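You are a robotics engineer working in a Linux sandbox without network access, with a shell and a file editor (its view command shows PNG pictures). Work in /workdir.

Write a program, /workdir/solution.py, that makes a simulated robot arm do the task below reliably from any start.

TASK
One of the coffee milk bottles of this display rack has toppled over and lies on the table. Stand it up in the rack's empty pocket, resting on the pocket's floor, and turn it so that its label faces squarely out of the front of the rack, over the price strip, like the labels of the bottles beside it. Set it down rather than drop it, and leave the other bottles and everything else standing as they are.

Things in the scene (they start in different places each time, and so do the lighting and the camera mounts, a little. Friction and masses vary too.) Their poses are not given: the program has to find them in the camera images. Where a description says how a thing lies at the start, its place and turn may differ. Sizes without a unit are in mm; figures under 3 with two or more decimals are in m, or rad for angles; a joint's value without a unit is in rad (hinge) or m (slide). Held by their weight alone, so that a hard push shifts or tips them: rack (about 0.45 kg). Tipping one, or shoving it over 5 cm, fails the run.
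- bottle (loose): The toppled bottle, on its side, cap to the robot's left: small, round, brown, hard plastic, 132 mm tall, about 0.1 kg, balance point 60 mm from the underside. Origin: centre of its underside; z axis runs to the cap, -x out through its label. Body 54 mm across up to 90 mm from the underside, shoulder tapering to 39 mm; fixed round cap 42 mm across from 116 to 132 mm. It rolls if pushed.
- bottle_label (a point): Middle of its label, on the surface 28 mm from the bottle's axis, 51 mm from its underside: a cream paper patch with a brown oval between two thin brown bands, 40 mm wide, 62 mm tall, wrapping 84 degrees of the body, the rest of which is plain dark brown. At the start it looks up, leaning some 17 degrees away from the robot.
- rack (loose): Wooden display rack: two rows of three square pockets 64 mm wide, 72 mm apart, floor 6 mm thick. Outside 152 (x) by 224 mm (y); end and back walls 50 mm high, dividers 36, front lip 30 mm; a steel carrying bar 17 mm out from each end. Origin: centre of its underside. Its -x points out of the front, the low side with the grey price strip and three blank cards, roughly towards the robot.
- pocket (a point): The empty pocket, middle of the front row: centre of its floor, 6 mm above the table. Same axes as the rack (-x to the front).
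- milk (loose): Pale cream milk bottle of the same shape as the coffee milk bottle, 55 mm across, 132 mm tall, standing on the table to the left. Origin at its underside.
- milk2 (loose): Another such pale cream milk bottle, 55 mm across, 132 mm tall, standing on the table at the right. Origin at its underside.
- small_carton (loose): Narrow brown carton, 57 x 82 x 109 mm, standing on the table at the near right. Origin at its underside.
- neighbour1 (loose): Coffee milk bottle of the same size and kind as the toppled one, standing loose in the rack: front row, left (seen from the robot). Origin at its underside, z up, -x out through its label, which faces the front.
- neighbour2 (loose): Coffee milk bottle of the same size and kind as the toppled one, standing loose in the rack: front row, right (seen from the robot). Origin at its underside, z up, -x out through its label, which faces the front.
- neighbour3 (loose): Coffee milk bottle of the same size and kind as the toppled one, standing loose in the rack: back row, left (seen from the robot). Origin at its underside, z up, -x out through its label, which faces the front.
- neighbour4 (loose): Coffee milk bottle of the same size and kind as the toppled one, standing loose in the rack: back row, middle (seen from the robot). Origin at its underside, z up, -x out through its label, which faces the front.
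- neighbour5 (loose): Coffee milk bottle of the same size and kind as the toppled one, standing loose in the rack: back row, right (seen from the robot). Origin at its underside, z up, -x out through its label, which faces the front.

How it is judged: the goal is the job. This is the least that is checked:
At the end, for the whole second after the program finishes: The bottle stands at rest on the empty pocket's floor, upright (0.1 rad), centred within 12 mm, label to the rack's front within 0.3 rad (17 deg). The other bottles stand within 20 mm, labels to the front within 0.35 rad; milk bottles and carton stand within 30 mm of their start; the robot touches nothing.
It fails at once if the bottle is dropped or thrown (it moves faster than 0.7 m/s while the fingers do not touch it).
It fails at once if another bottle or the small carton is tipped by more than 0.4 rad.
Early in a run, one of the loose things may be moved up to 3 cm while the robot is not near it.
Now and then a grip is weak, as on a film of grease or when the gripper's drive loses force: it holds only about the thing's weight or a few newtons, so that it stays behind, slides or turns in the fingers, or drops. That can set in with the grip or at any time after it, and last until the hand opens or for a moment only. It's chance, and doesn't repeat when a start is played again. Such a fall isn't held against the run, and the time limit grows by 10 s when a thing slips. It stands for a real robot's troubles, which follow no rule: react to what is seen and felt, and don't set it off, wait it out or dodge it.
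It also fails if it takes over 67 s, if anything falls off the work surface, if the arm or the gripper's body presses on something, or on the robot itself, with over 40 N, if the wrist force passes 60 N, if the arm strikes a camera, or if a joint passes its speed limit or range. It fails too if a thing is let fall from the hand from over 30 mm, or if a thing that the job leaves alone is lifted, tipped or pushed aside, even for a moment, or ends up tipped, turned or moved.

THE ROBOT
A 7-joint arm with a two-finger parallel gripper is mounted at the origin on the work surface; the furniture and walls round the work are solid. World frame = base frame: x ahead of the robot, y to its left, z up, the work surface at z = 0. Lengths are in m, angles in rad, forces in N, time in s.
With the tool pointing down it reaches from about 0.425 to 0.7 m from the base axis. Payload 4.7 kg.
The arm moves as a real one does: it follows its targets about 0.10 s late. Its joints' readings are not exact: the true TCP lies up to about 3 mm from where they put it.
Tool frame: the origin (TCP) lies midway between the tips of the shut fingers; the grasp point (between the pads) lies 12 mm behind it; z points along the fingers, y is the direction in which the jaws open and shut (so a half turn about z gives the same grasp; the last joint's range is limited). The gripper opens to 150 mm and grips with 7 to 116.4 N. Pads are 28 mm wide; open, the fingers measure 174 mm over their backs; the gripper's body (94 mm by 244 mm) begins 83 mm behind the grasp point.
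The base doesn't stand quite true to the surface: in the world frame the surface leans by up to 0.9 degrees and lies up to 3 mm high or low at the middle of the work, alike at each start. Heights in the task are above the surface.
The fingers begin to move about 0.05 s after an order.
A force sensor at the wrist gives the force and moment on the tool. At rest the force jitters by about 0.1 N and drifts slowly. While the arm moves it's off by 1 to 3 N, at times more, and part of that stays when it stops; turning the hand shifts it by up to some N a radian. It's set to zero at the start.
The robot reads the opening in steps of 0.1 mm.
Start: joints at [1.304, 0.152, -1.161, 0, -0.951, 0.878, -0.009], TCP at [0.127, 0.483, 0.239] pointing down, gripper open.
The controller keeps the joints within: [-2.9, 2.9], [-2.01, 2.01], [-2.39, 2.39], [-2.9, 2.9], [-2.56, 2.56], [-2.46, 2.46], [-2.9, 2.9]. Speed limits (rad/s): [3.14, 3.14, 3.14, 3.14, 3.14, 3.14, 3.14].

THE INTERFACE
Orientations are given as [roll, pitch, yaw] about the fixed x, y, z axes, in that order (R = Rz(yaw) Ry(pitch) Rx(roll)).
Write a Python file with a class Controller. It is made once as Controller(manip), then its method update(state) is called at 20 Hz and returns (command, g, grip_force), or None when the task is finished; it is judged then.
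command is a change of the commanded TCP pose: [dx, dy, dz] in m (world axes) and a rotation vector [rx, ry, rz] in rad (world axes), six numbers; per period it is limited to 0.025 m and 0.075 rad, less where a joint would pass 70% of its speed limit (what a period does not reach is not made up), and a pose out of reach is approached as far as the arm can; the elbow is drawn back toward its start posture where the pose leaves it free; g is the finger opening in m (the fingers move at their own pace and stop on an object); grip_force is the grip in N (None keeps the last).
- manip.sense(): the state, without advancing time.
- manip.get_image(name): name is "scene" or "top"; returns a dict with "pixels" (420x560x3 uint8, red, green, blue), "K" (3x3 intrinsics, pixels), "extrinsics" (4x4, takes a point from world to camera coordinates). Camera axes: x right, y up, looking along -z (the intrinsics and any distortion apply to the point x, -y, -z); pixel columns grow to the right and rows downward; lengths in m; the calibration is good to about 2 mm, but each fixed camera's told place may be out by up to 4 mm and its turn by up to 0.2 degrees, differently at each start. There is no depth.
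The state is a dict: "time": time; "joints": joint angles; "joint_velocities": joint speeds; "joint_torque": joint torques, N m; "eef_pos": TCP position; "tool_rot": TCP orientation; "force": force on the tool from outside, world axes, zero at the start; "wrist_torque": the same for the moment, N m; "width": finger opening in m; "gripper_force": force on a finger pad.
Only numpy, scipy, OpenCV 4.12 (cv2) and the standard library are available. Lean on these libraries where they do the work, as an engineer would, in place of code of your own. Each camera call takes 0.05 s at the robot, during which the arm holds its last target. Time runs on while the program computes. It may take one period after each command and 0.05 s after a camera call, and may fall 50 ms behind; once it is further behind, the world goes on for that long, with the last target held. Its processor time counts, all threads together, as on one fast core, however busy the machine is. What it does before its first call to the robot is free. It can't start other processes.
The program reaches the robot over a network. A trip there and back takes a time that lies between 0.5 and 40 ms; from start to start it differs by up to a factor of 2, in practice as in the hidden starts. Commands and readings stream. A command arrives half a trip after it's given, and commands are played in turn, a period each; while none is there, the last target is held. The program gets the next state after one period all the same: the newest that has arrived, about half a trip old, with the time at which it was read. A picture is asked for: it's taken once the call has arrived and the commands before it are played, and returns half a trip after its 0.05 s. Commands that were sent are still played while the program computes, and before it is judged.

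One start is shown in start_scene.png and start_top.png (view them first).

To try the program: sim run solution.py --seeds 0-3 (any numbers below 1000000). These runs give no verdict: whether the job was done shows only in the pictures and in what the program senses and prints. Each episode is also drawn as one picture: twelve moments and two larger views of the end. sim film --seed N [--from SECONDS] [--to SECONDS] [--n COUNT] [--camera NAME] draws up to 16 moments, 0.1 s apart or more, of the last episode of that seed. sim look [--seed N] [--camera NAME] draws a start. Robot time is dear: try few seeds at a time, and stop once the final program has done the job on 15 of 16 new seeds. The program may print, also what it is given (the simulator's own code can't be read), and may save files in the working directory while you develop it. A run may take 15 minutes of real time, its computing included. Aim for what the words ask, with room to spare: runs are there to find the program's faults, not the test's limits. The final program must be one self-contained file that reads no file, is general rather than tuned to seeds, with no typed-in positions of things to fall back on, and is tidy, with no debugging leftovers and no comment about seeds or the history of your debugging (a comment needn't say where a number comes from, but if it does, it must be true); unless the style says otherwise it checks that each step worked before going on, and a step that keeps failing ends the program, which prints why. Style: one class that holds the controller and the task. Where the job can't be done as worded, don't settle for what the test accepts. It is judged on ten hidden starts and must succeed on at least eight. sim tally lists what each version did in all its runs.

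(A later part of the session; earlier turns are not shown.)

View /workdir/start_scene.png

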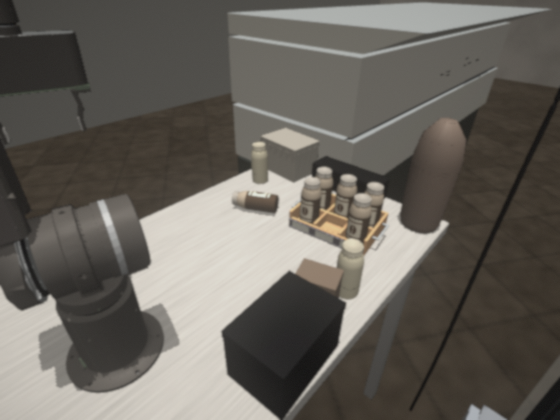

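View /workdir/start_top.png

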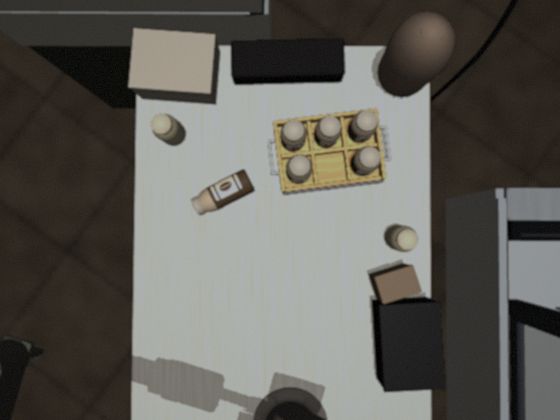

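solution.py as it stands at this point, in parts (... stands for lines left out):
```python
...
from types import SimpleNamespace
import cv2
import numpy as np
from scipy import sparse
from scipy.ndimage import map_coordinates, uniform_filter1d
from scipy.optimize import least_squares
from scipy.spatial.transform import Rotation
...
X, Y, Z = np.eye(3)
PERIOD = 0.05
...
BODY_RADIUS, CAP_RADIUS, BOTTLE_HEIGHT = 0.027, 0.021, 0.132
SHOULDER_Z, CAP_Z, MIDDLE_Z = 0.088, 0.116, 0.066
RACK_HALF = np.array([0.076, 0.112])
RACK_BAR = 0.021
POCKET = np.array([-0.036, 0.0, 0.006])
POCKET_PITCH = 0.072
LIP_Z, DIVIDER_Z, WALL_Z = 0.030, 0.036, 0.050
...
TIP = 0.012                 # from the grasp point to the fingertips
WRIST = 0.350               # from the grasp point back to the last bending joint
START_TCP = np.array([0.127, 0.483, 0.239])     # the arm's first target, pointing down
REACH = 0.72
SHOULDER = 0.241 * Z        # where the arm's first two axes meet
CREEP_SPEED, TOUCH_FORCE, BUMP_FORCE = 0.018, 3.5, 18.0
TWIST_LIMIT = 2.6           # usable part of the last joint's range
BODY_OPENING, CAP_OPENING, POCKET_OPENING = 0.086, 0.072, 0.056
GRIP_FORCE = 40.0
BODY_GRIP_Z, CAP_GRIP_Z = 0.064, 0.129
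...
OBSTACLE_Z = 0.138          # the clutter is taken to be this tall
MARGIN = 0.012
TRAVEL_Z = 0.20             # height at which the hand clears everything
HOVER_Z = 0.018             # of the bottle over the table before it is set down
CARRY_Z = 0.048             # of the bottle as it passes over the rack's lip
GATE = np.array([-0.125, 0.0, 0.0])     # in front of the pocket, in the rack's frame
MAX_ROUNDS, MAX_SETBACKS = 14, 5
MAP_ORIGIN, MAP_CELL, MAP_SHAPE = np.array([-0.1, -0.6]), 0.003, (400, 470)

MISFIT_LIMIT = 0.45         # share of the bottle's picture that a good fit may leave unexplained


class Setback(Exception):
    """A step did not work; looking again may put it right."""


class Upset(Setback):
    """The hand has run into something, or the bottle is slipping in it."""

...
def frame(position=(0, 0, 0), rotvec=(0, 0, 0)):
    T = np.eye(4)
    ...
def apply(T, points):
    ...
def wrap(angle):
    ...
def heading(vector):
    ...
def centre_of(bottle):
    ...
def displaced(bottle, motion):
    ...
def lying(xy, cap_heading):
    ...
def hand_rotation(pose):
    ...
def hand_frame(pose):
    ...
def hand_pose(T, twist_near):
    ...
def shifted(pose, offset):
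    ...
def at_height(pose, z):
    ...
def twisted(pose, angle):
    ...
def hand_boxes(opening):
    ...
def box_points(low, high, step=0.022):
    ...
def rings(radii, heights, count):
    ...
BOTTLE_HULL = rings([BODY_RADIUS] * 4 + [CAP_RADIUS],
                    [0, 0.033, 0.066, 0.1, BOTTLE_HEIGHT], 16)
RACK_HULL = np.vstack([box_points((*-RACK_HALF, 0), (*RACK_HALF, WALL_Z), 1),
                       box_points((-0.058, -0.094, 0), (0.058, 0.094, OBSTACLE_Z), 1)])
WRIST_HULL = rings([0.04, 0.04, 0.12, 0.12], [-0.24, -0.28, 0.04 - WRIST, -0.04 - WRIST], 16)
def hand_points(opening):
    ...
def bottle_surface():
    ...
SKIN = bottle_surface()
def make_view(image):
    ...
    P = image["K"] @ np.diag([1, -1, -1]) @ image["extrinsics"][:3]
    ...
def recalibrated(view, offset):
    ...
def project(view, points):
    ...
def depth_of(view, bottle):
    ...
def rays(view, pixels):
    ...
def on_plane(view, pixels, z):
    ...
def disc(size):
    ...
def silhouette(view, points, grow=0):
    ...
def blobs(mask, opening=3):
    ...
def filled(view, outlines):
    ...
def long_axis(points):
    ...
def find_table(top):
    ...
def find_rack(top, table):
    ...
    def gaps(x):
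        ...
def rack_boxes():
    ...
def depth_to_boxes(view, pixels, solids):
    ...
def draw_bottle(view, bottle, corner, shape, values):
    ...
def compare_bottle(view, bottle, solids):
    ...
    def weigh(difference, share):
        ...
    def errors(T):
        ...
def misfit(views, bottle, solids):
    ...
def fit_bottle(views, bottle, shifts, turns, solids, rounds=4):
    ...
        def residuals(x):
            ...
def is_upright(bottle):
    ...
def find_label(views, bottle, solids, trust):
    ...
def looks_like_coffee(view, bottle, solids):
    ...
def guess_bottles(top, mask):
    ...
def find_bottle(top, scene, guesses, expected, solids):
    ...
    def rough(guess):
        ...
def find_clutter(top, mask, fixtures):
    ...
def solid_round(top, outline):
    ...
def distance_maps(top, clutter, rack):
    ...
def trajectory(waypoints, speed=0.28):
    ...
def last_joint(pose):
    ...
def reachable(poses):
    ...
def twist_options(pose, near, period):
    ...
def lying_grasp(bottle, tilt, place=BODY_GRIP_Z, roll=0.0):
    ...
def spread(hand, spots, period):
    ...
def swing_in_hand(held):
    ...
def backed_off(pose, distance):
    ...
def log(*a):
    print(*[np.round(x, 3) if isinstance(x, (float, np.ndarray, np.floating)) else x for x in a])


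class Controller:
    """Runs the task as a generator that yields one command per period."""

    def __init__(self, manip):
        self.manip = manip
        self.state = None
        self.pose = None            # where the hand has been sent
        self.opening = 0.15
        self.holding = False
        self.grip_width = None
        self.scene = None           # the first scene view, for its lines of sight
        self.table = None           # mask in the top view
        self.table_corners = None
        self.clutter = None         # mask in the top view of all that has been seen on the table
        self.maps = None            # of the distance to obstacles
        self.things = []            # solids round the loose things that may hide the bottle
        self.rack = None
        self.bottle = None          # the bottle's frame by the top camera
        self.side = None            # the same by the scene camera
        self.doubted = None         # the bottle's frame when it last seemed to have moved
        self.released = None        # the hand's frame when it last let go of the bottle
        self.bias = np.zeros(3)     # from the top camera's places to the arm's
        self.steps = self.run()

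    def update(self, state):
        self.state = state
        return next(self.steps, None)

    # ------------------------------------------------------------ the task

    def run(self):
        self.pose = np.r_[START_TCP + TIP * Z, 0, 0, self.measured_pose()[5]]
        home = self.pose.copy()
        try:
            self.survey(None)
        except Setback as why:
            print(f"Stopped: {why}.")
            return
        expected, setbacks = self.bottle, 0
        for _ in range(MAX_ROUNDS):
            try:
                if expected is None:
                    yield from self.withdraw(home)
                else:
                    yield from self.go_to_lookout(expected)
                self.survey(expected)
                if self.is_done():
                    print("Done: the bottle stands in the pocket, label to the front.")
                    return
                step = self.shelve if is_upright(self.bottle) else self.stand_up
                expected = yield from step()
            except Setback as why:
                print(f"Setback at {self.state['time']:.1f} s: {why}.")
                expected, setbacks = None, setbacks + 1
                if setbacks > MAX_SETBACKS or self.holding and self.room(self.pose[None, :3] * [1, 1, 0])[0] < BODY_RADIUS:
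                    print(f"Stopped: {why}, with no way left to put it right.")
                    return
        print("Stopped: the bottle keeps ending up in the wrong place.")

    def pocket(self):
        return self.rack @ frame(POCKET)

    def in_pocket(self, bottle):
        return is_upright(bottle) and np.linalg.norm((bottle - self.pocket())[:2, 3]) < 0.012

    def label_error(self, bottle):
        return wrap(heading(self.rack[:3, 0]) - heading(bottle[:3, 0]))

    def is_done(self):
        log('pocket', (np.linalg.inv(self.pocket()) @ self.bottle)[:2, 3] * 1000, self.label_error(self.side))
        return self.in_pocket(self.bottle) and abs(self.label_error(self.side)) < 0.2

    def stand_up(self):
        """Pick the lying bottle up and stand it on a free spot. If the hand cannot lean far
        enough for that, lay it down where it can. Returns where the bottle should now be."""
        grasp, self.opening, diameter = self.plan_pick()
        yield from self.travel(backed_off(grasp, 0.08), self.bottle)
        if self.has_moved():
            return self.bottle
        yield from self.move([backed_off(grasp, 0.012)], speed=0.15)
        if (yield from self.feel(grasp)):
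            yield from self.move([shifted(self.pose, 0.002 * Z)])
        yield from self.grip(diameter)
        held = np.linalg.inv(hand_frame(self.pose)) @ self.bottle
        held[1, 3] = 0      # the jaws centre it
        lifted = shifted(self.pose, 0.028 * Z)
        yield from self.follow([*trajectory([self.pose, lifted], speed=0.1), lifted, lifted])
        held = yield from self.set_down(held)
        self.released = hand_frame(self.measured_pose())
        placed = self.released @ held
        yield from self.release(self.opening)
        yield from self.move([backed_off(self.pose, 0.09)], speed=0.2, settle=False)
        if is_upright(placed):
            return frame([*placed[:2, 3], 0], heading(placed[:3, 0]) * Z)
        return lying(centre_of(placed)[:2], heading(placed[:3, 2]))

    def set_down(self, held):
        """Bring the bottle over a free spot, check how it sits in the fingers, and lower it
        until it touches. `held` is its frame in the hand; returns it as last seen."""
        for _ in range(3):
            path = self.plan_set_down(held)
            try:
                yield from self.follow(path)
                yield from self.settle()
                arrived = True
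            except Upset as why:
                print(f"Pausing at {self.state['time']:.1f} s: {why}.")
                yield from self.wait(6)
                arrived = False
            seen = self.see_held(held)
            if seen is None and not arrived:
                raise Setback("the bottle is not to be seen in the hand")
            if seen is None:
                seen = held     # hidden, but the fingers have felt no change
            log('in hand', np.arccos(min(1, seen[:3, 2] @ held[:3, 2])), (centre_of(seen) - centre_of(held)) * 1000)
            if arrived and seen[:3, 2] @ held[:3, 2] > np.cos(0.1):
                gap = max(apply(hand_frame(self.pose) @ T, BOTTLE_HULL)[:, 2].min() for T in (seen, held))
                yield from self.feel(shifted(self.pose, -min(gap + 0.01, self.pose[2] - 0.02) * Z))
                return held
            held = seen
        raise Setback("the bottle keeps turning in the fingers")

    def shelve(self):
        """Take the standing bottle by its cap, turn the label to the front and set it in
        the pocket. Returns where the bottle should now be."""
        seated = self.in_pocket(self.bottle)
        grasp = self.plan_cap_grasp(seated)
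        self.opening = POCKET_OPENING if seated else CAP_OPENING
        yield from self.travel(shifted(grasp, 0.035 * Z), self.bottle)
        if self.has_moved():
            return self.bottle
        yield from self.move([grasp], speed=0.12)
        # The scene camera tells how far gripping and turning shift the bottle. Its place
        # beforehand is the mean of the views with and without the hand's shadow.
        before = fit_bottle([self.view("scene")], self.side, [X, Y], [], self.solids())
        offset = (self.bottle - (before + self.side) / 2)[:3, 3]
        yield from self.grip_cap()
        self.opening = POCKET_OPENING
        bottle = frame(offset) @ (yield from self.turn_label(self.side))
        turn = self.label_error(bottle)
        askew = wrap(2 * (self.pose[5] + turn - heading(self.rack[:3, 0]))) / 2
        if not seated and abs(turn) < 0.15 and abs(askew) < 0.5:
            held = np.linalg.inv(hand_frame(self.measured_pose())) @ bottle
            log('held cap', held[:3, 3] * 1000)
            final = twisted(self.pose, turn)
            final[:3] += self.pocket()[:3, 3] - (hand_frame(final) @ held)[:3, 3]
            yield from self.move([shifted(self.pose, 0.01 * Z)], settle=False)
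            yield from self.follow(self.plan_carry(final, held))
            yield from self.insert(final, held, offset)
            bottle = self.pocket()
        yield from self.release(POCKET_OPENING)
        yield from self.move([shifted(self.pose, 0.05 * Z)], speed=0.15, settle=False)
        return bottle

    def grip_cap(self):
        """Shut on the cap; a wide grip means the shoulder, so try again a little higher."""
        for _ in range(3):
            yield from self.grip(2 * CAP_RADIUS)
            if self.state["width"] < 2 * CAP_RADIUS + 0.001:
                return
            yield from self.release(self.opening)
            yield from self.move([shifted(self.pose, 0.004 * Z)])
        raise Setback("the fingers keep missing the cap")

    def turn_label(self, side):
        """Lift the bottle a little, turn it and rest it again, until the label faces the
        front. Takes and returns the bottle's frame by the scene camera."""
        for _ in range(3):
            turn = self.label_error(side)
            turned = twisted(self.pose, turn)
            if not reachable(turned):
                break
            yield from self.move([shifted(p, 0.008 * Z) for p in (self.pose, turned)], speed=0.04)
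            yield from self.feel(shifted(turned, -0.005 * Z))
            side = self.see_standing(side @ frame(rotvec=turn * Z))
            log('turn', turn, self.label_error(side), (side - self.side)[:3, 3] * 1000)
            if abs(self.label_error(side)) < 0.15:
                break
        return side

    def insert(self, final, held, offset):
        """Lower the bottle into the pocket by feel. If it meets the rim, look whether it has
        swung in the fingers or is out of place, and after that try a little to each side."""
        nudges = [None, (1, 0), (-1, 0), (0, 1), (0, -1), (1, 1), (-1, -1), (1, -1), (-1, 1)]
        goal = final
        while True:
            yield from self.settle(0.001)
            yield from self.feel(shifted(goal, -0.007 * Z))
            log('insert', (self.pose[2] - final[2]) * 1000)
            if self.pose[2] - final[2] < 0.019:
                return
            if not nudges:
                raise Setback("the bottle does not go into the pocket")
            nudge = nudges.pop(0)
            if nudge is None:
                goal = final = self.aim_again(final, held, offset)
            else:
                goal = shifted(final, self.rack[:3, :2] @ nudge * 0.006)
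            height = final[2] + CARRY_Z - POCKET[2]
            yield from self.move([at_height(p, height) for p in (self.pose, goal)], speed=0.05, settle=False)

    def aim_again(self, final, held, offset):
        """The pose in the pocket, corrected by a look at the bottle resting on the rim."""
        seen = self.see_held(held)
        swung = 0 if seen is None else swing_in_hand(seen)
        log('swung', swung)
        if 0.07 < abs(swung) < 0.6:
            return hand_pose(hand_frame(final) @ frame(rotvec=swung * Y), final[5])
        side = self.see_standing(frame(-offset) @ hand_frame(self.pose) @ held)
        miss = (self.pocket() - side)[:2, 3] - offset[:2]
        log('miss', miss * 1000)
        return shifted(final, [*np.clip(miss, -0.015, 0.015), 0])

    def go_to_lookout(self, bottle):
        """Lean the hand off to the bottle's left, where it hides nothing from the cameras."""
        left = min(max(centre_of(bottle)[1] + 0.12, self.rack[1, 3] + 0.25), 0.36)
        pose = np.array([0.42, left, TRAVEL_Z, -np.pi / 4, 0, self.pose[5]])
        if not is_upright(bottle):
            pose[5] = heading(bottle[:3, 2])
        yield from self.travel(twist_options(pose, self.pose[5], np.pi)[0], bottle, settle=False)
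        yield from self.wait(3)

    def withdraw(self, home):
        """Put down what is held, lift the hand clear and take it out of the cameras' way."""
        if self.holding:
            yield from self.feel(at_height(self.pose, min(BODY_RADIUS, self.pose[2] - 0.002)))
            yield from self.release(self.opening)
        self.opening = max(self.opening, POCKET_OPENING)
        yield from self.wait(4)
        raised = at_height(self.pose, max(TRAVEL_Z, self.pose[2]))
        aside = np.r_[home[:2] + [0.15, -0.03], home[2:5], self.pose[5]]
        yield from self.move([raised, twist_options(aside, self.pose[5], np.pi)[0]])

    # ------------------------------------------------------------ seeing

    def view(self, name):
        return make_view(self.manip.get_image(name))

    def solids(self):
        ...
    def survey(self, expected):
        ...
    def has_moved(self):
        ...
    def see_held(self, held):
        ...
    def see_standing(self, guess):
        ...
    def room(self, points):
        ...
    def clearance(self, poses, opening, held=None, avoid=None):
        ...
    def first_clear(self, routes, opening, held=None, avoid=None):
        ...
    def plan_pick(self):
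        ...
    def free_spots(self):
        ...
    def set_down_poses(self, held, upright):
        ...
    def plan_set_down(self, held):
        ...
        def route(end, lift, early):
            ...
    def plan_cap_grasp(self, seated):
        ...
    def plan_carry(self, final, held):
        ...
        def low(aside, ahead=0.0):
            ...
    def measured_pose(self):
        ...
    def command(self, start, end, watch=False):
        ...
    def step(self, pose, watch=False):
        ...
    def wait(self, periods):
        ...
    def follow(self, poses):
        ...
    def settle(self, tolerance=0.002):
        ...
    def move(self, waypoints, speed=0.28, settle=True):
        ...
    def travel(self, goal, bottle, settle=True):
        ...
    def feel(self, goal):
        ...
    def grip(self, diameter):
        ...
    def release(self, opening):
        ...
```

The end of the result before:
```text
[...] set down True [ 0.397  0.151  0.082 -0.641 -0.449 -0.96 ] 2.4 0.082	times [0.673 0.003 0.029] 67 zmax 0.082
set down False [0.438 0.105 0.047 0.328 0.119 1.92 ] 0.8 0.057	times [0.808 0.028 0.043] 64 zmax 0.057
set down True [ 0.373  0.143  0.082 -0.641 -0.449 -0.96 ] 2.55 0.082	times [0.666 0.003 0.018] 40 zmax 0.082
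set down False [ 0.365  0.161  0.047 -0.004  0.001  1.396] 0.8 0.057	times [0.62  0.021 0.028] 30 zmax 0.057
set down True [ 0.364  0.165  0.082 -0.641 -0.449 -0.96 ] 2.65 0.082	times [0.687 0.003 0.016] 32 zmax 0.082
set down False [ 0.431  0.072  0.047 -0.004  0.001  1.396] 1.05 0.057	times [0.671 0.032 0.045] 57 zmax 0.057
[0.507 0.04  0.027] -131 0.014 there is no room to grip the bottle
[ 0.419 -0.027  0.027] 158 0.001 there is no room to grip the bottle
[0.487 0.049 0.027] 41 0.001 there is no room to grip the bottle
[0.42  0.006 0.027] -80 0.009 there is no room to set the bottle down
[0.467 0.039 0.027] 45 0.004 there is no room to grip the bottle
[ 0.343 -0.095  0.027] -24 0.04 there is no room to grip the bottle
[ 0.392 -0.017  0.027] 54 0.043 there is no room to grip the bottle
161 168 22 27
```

```bash
cd /workdir; python3 - <<'E'
s=open('solution.py').read()
def rep(a,b,n=1):
    global s
    assert s.count(a)>=1,a
    s=s.replace(a,b)
def between(a,b,new):
    global s
    i=s.index(a);j=s.index(b,i);s=s[:i]+new+s[j:]
between("    def run(self)","    def pocket(self)",'''    def run(self):
        try:
            yield from self.task()
            print("Done: the bottle stands in the pocket, label to the front.")
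        except Failure as why:
            print(f"Stopped: {why}.")

    def task(self):
        """Look, take the step that the bottle's state calls for, and look again."""
        self.pose = np.r_[START_TCP + TIP * Z, 0, 0, self.measured_pose()[5]]
        self.survey(None)
        expected, setbacks = self.bottle, 0
        for _ in range(MAX_ROUNDS):
            try:
                if expected is None:
                    yield from self.withdraw()
                else:
                    yield from self.go_to_lookout(expected)
                self.survey(expected)
                if self.is_done():
                    return
                expected = yield from (self.shelve() if is_upright(self.bottle) else self.stand_up())
            except Setback as why:
                expected, setbacks = None, setbacks + 1
                if setbacks > MAX_SETBACKS:
                    raise
                print(f"Setback at {self.state['time']:.1f} s: {why}.")
        raise Failure("the bottle keeps ending up in the wrong place")

''')
rep("class Setback(Exception):",'''class Failure(Exception):
    """The job cannot be finished."""


class Setback(Failure):''')
between("    def withdraw(","    # ------------------------------------------------------------ seeing",'''    def withdraw(self):
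        """Put down what is held, lift the hand clear and take it out of the cameras' way."""
        yield from self.wait(6)
        if self.holding:
            if self.room(self.pose[None, :3] * [1, 1, 0])[0] < BODY_RADIUS:
                raise Failure("the bottle is still in the hand, with no free table under it")
            yield from self.feel(at_height(self.pose, min(BODY_RADIUS, self.pose[2] - 0.002)))
            yield from self.release(self.opening)
        raised = at_height(self.pose, max(TRAVEL_Z, self.pose[2]))
        aside = np.r_[START_TCP + [0.15, -0.03, TIP], 0, 0, self.pose[5]]
        yield from self.move([raised, twist_options(aside, self.pose[5], np.pi)[0]])

''')
rep('raise Setback("the bottle does not go into the pocket")','raise Failure("the bottle does not go into the pocket")')
open('solution.py','w').write(s)
E
sim run f_spin.py --seeds 15 > o_spin.txt & sim run f_stay.py --seeds 16 > o_stay.txt; wait; sim run f_rim.py --seeds 19 > o_rim.txt; sim run f_spin2.py --seeds 20 > o_spin2.txt;  for m in spin stay rim spin2; do echo "#### $m"; grep -v -e clutter -e coffee -e "rack \[" -e "touch False" o_$m.txt; done
```

```text
#### spin
seed 15: ran (46.9 s, 2.18 s of it while the program computed)
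  peaks (forces smoothed over 0.04 s; joint_speed as a share of its limit): {'wrist_N': 14.92, 'joint_speed': 0.53}
  printed:
    cand [0.412 0.135 0.027] 0 0.163 0.226 [-1.25  -6.103  0.   ]
    cand [0.412 0.135 0.027] 0 0.165 0.229 [-1.273 -6.112  0.   ]
    pocket [-105.077  118.074] 2.698
    grasp 0.082 [ 0.412  0.133  0.029 -0.773 -0.14   1.75 ] 0.086 0.054
    moved? [-0.003  0.102  0.   ] 0.231
    grip 6.892 53.126 39.981
    set down True [ 0.373  0.143  0.082 -0.641 -0.449 -0.96 ] 2.55 0.082
      settle [ 0.141 -3.7   -4.011  0.376  7.679 -1.643]
    held 0.193 2
    in hand 0.036 [11.149  0.23   5.907]
    touch True 4.253 85.978 78.405
    cand [0.366 0.144 0.066] 1 0.202 0.144 [ 0.908 -5.967  0.   ]
    pocket [-181.15   173.371] -0.237
    moved? [-0.267 -0.494  0.   ] 0.139
    grip 17.883 40.703 39.77
    touch True 9.188 128.408 124.433
    standing 0.177
    turn -0.237 -0.214 [0.885 8.711 0.   ]
    touch True 10.794 128.345 124.208
    standing 0.181
    turn -0.214 0.033 [ 1.163 11.279  0.   ]
    held cap [  9.601   1.204 128.235]
    carry low True
      settle [-0.802 -0.618  0.401 -0.282  0.682 -1.495]
    touch True 5.174 162.07 160.035
    insert 28.235
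    held 0.107 1
    swung 0.078
    touch True 5.504 161.102 159.135
    insert 27.266
    touch True 4.924 160.989 159.135
    insert 27.153
    touch True 5.88 160.894 158.235
    insert 27.058
    touch True 5.272 155.723 153.735
    insert 21.887
    touch True 4.502 162.35 159.135
    insert 28.514
    touch True 4.493 135.731 133.935
    insert 1.895
    cand [ 0.496 -0.073  0.072] 1 0.224 0.152 [ 0.055 -5.155  0.   ]
    pocket [ 2.815 -1.029] -0.08
    Done: the bottle stands in the pocket, label to the front.
    saved 688
seed 15 drawn, picture: /workdir/pics/film_46_15.png
1 run
#### stay
seed 16: ran (52.54 s, 5.14 s of it while the program computed)
  peaks (forces smoothed over 0.04 s; joint_speed as a share of its limit): {'wrist_N': 20.91, 'joint_speed': 0.52}
  printed:
    cand [0.453 0.173 0.027] 0 0.166 0.246 [1.316 2.769 0.   ]
    cand [0.447 0.155 0.027] 0 0.164 0.238 [1.32  2.792 0.   ]
    pocket [-63.585 155.442] -3.023
    grasp 0.058 [0.446 0.153 0.029 0.    0.    1.376] 0.086 0.054
    moved? [0.333 0.445 0.   ] 0.274
    grip 7.667 53.126 40.001
    set down False [ 0.365  0.161  0.047 -0.004  0.001  1.396] 0.75 0.057
    Pausing at 9.0 s: the hand has bumped into something.
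    held 1.088 1
    held 0.371 1
    in hand 2.077 [-14.96   12.701  -9.483]
    set down True [ 0.375  0.143  0.09  -0.513  0.09   1.396] 0.95 0.09
    Pausing at 10.2 s: the bottle is slipping.
    Setback at 10.3 s: the bottle has slipped from the fingers.
      settle [ 3.161 -0.176  1.782 -0.242  0.26  -1.44 ]
    cand [0.438 0.17  0.027] 0 0.163 0.218 [2.438 2.384 0.   ]
    pocket [-73.228 169.658] 0.116
    grasp 0.023 [ 0.438  0.168  0.029 -0.77   0.154  1.373] 0.086 0.054
      settle [ 2.87  -0.606  2.052 -0.977  0.754 -1.381]
    moved? [-2.403  0.218  0.   ] 0.206
      settle [ 2.653  1.958  1.709 -0.368 -3.303  2.862]
    grip 19.875 52.722 39.988
    set down True [ 0.364  0.165  0.082 -0.643 -0.451 -0.96 ] 2.3 0.082
      settle [ 3.098 -0.492  1.233 -2.123  0.576 -0.159]
    held 0.118 2
    in hand 0.018 [ 1.465  0.073 -2.865]
    touch True 5.159 59.366 58.6
    cand [0.362 0.163 0.066] 1 0.156 0.159 [2.331 3.008 0.   ]
    pocket [-141.443  221.082] 0.722
      settle [ 3.496  0.045  1.84   0.318 -0.466 -1.338]
    moved? [1.158 1.493 0.   ] 0.144
      settle [ 3.082 -0.157  2.03  -0.288  0.76  -1.341]
    grip 32.967 41.208 29.906
      settle [ 3.33  -0.049  1.881  0.061 -0.036 -1.44 ]
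    standing 0.136
    turn 0.722 0.291 [-2.969 -1.684  0.   ]
      settle [ 3.444 -0.388  1.888 -0.707 -0.292 -1.192]
    touch True 3.808 119.446 118.5
    standing 0.134
    turn 0.291 -0.014 [-4.682 -2.257  0.   ]
    held cap [  3.262  -3.495 118.422]
    carry low True
    Setback at 40.4 s: the bottle has slipped from the fingers.
      settle [ 3.162 -0.008  1.755 -0.164 -0.32  -0.904]
    cand [ 0.399 -0.151  0.027] 0 0.138 inf [0. 0. 0.]
    pocket [-79.739 -22.384] -0.049
    grasp 0.003
    Setback at 44.0 s: there is no room to grip the bottle.
      settle [ 3.334 -0.228  1.725 -0.156  0.072 -1.552]
    cand [ 0.4   -0.151  0.027] 0 0.147 inf [0. 0. 0.]
    pocket [-77.803 -22.48 ] -0.036
    grasp 0.003
    Setback at 46.0 s: there is no room to grip the bottle.
      settle [ 3.634  0.274  1.88   0.967 -0.612 -1.541]
    cand [ 0.4   -0.151  0.027] 0 0.149 inf [0. 0. 0.]
    pocket [-77.667 -22.475] -0.035
    grasp 0.003
    Setback at 48.2 s: there is no room to grip the bottle.
      settle [ 3.316 -0.25   1.911 -0.092  0.033 -1.537]
    cand [ 0.4   -0.151  0.027] 0 0.148 inf [0. 0. 0.]
    pocket [-77.755 -22.468] -0.035
    grasp 0.003
    Stopped: there is no room to grip the bottle.
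    saved 81655
seed 16 drawn, picture: /workdir/pics/film_47_16.png
1 run
#### rim
seed 19: ran (38.21 s, 2.94 s of it while the program computed)
  peaks (forces smoothed over 0.04 s; joint_speed as a share of its limit): {'wrist_N': 13.25, 'joint_speed': 0.47}
  printed:
    cand [0.441 0.115 0.027] 0 0.111 0.532 [-8.926 -6.318  0.   ]
    cand [0.441 0.115 0.027] 0 0.112 0.193 [-11.361  -9.575   0.   ]
    pocket [-43.863 149.409] 2.718
    grasp 0.065 [ 0.441  0.113  0.029 -0.775 -0.125  1.731] 0.086 0.054
    moved? [-1.732 -8.533  0.   ] 0.954
    cand [0.459 0.127 0.027] 0 0.11 0.192 [-11.851  -9.012   0.   ]
    pocket [-28.759 166.069] 2.715
    grasp 0.044 [ 0.46   0.125  0.029 -0.775 -0.127  1.733] 0.086 0.054
    moved? [0.146 0.295 0.   ] 0.202
    grip 10.367 53.126 29.726
    set down True [ 0.42   0.16   0.082 -0.644 -0.451 -0.96 ] 2.5 0.082
    held 0.17 2
    in hand 0.05 [ 2.03  -0.359 -1.242]
    touch True 7.079 68.191 65.798
    cand [0.426 0.167 0.066] 1 0.203 0.167 [-8.836 -6.972  0.   ]
    pocket [-98.744 256.062] 0.221
    moved? [-1.187 -1.084  0.   ] 0.146
    grip 21.475 41.107 39.996
    touch True 10.482 128.516 124.407
    standing 0.145
    turn 0.221 -0.097 [ 0.395 -0.134  0.   ]
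    held cap [ -3.403   4.708 128.507]
    carry low False
    touch True 3.99 166.411 163.907
    insert 32.303
    held 0.094 1
    swung 0.027
    standing 0.107
    miss [ -3.834 -10.862]
    touch True 3.935 136.646 135.107
    insert 2.539
    cand [ 0.455 -0.105  0.072] 1 0.158 0.167 [-7.888 -5.888  0.   ]
    pocket [0.151 0.819] 0.059
    Done: the bottle stands in the pocket, label to the front.
    saved 55827
seed 19 drawn, picture: /workdir/pics/film_48_19.png
1 run
#### spin2
seed 20: ran (49.87 s, 3.31 s of it while the program computed)
  peaks (forces smoothed over 0.04 s; joint_speed as a share of its limit): {'wrist_N': 11.7, 'joint_speed': 0.47}
  printed:
    cand [0.572 0.177 0.027] 0 0.103 0.204 [-0.589  3.166  0.   ]
    cand [0.571 0.154 0.027] 0 0.104 0.186 [0.167 3.522 0.   ]
    pocket [ 67.909 262.959] -2.884
    grasp 0.031 [ 0.571  0.152  0.029  0.17  -0.04   1.339] 0.086 0.054
    moved? [0.153 0.384 0.   ] 0.177
    grip 8.267 53.126 39.991
    set down False [ 0.437  0.105  0.047  0.168 -0.03   1.396] 1.0 0.057
    held 0.192 1
    in hand 0.28 [-19.481 -17.104  -8.955]
    set down False [0.422 0.085 0.036 0.071 0.006 1.658] 0.7 0.047
    Pausing at 10.7 s: the bottle is slipping.
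    held 0.151 1
    in hand 0.161 [-16.653  -3.036  27.137]
    set down False [0.423 0.063 0.056 0.229 0.031 1.706] 0.75 0.056
    held inf 1
    held 0.316 1
    in hand 1.248 [ 37.749   0.135 -12.477]
    Setback at 12.2 s: the bottle keeps turning in the fingers.
    touch True 4.135 46.389 44.241
    cand [0.423 0.111 0.027] 0 0.114 0.165 [0.885 4.094 0.   ]
    pocket [-63.679 220.725] -0.027
    grasp 0.097 [ 0.423  0.109  0.029 -0.785 -0.032  1.611] 0.086 0.054
    moved? [ 0.034 -0.018  0.   ] 0.164
    grip 22.683 52.924 39.998
    set down True [ 0.412  0.103  0.082 -0.642 -0.45  -0.96 ] 2.45 0.082
    held 0.183 2
    in hand 0.057 [-5.543 -0.421 -2.765]
    touch True 6.053 60.677 58.603
    cand [0.412 0.101 0.066] 1 0.283 0.188 [2.268 4.551 0.   ]
    pocket [-75.989 276.898] 2.57
    moved? [0.248 0.223 0.   ] 0.171
    grip 34.033 41.208 39.911
    touch True 9.894 128.561 124.392
    standing 0.151
    turn 2.57 0.052 [ 3.334 -7.619  0.   ]
    held cap [  2.296  -9.063 128.446]
    carry low False
    touch True 8.315 136.564 134.146
    insert 2.518
    cand [ 0.498 -0.176  0.072] 1 0.212 0.179 [2.915 3.691 0.   ]
    pocket [ 5.552 -1.784] 0.022
    Done: the bottle stands in the pocket, label to the front.
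    saved 92439
seed 20 drawn, picture: /workdir/pics/film_49_20.png
1 run
```

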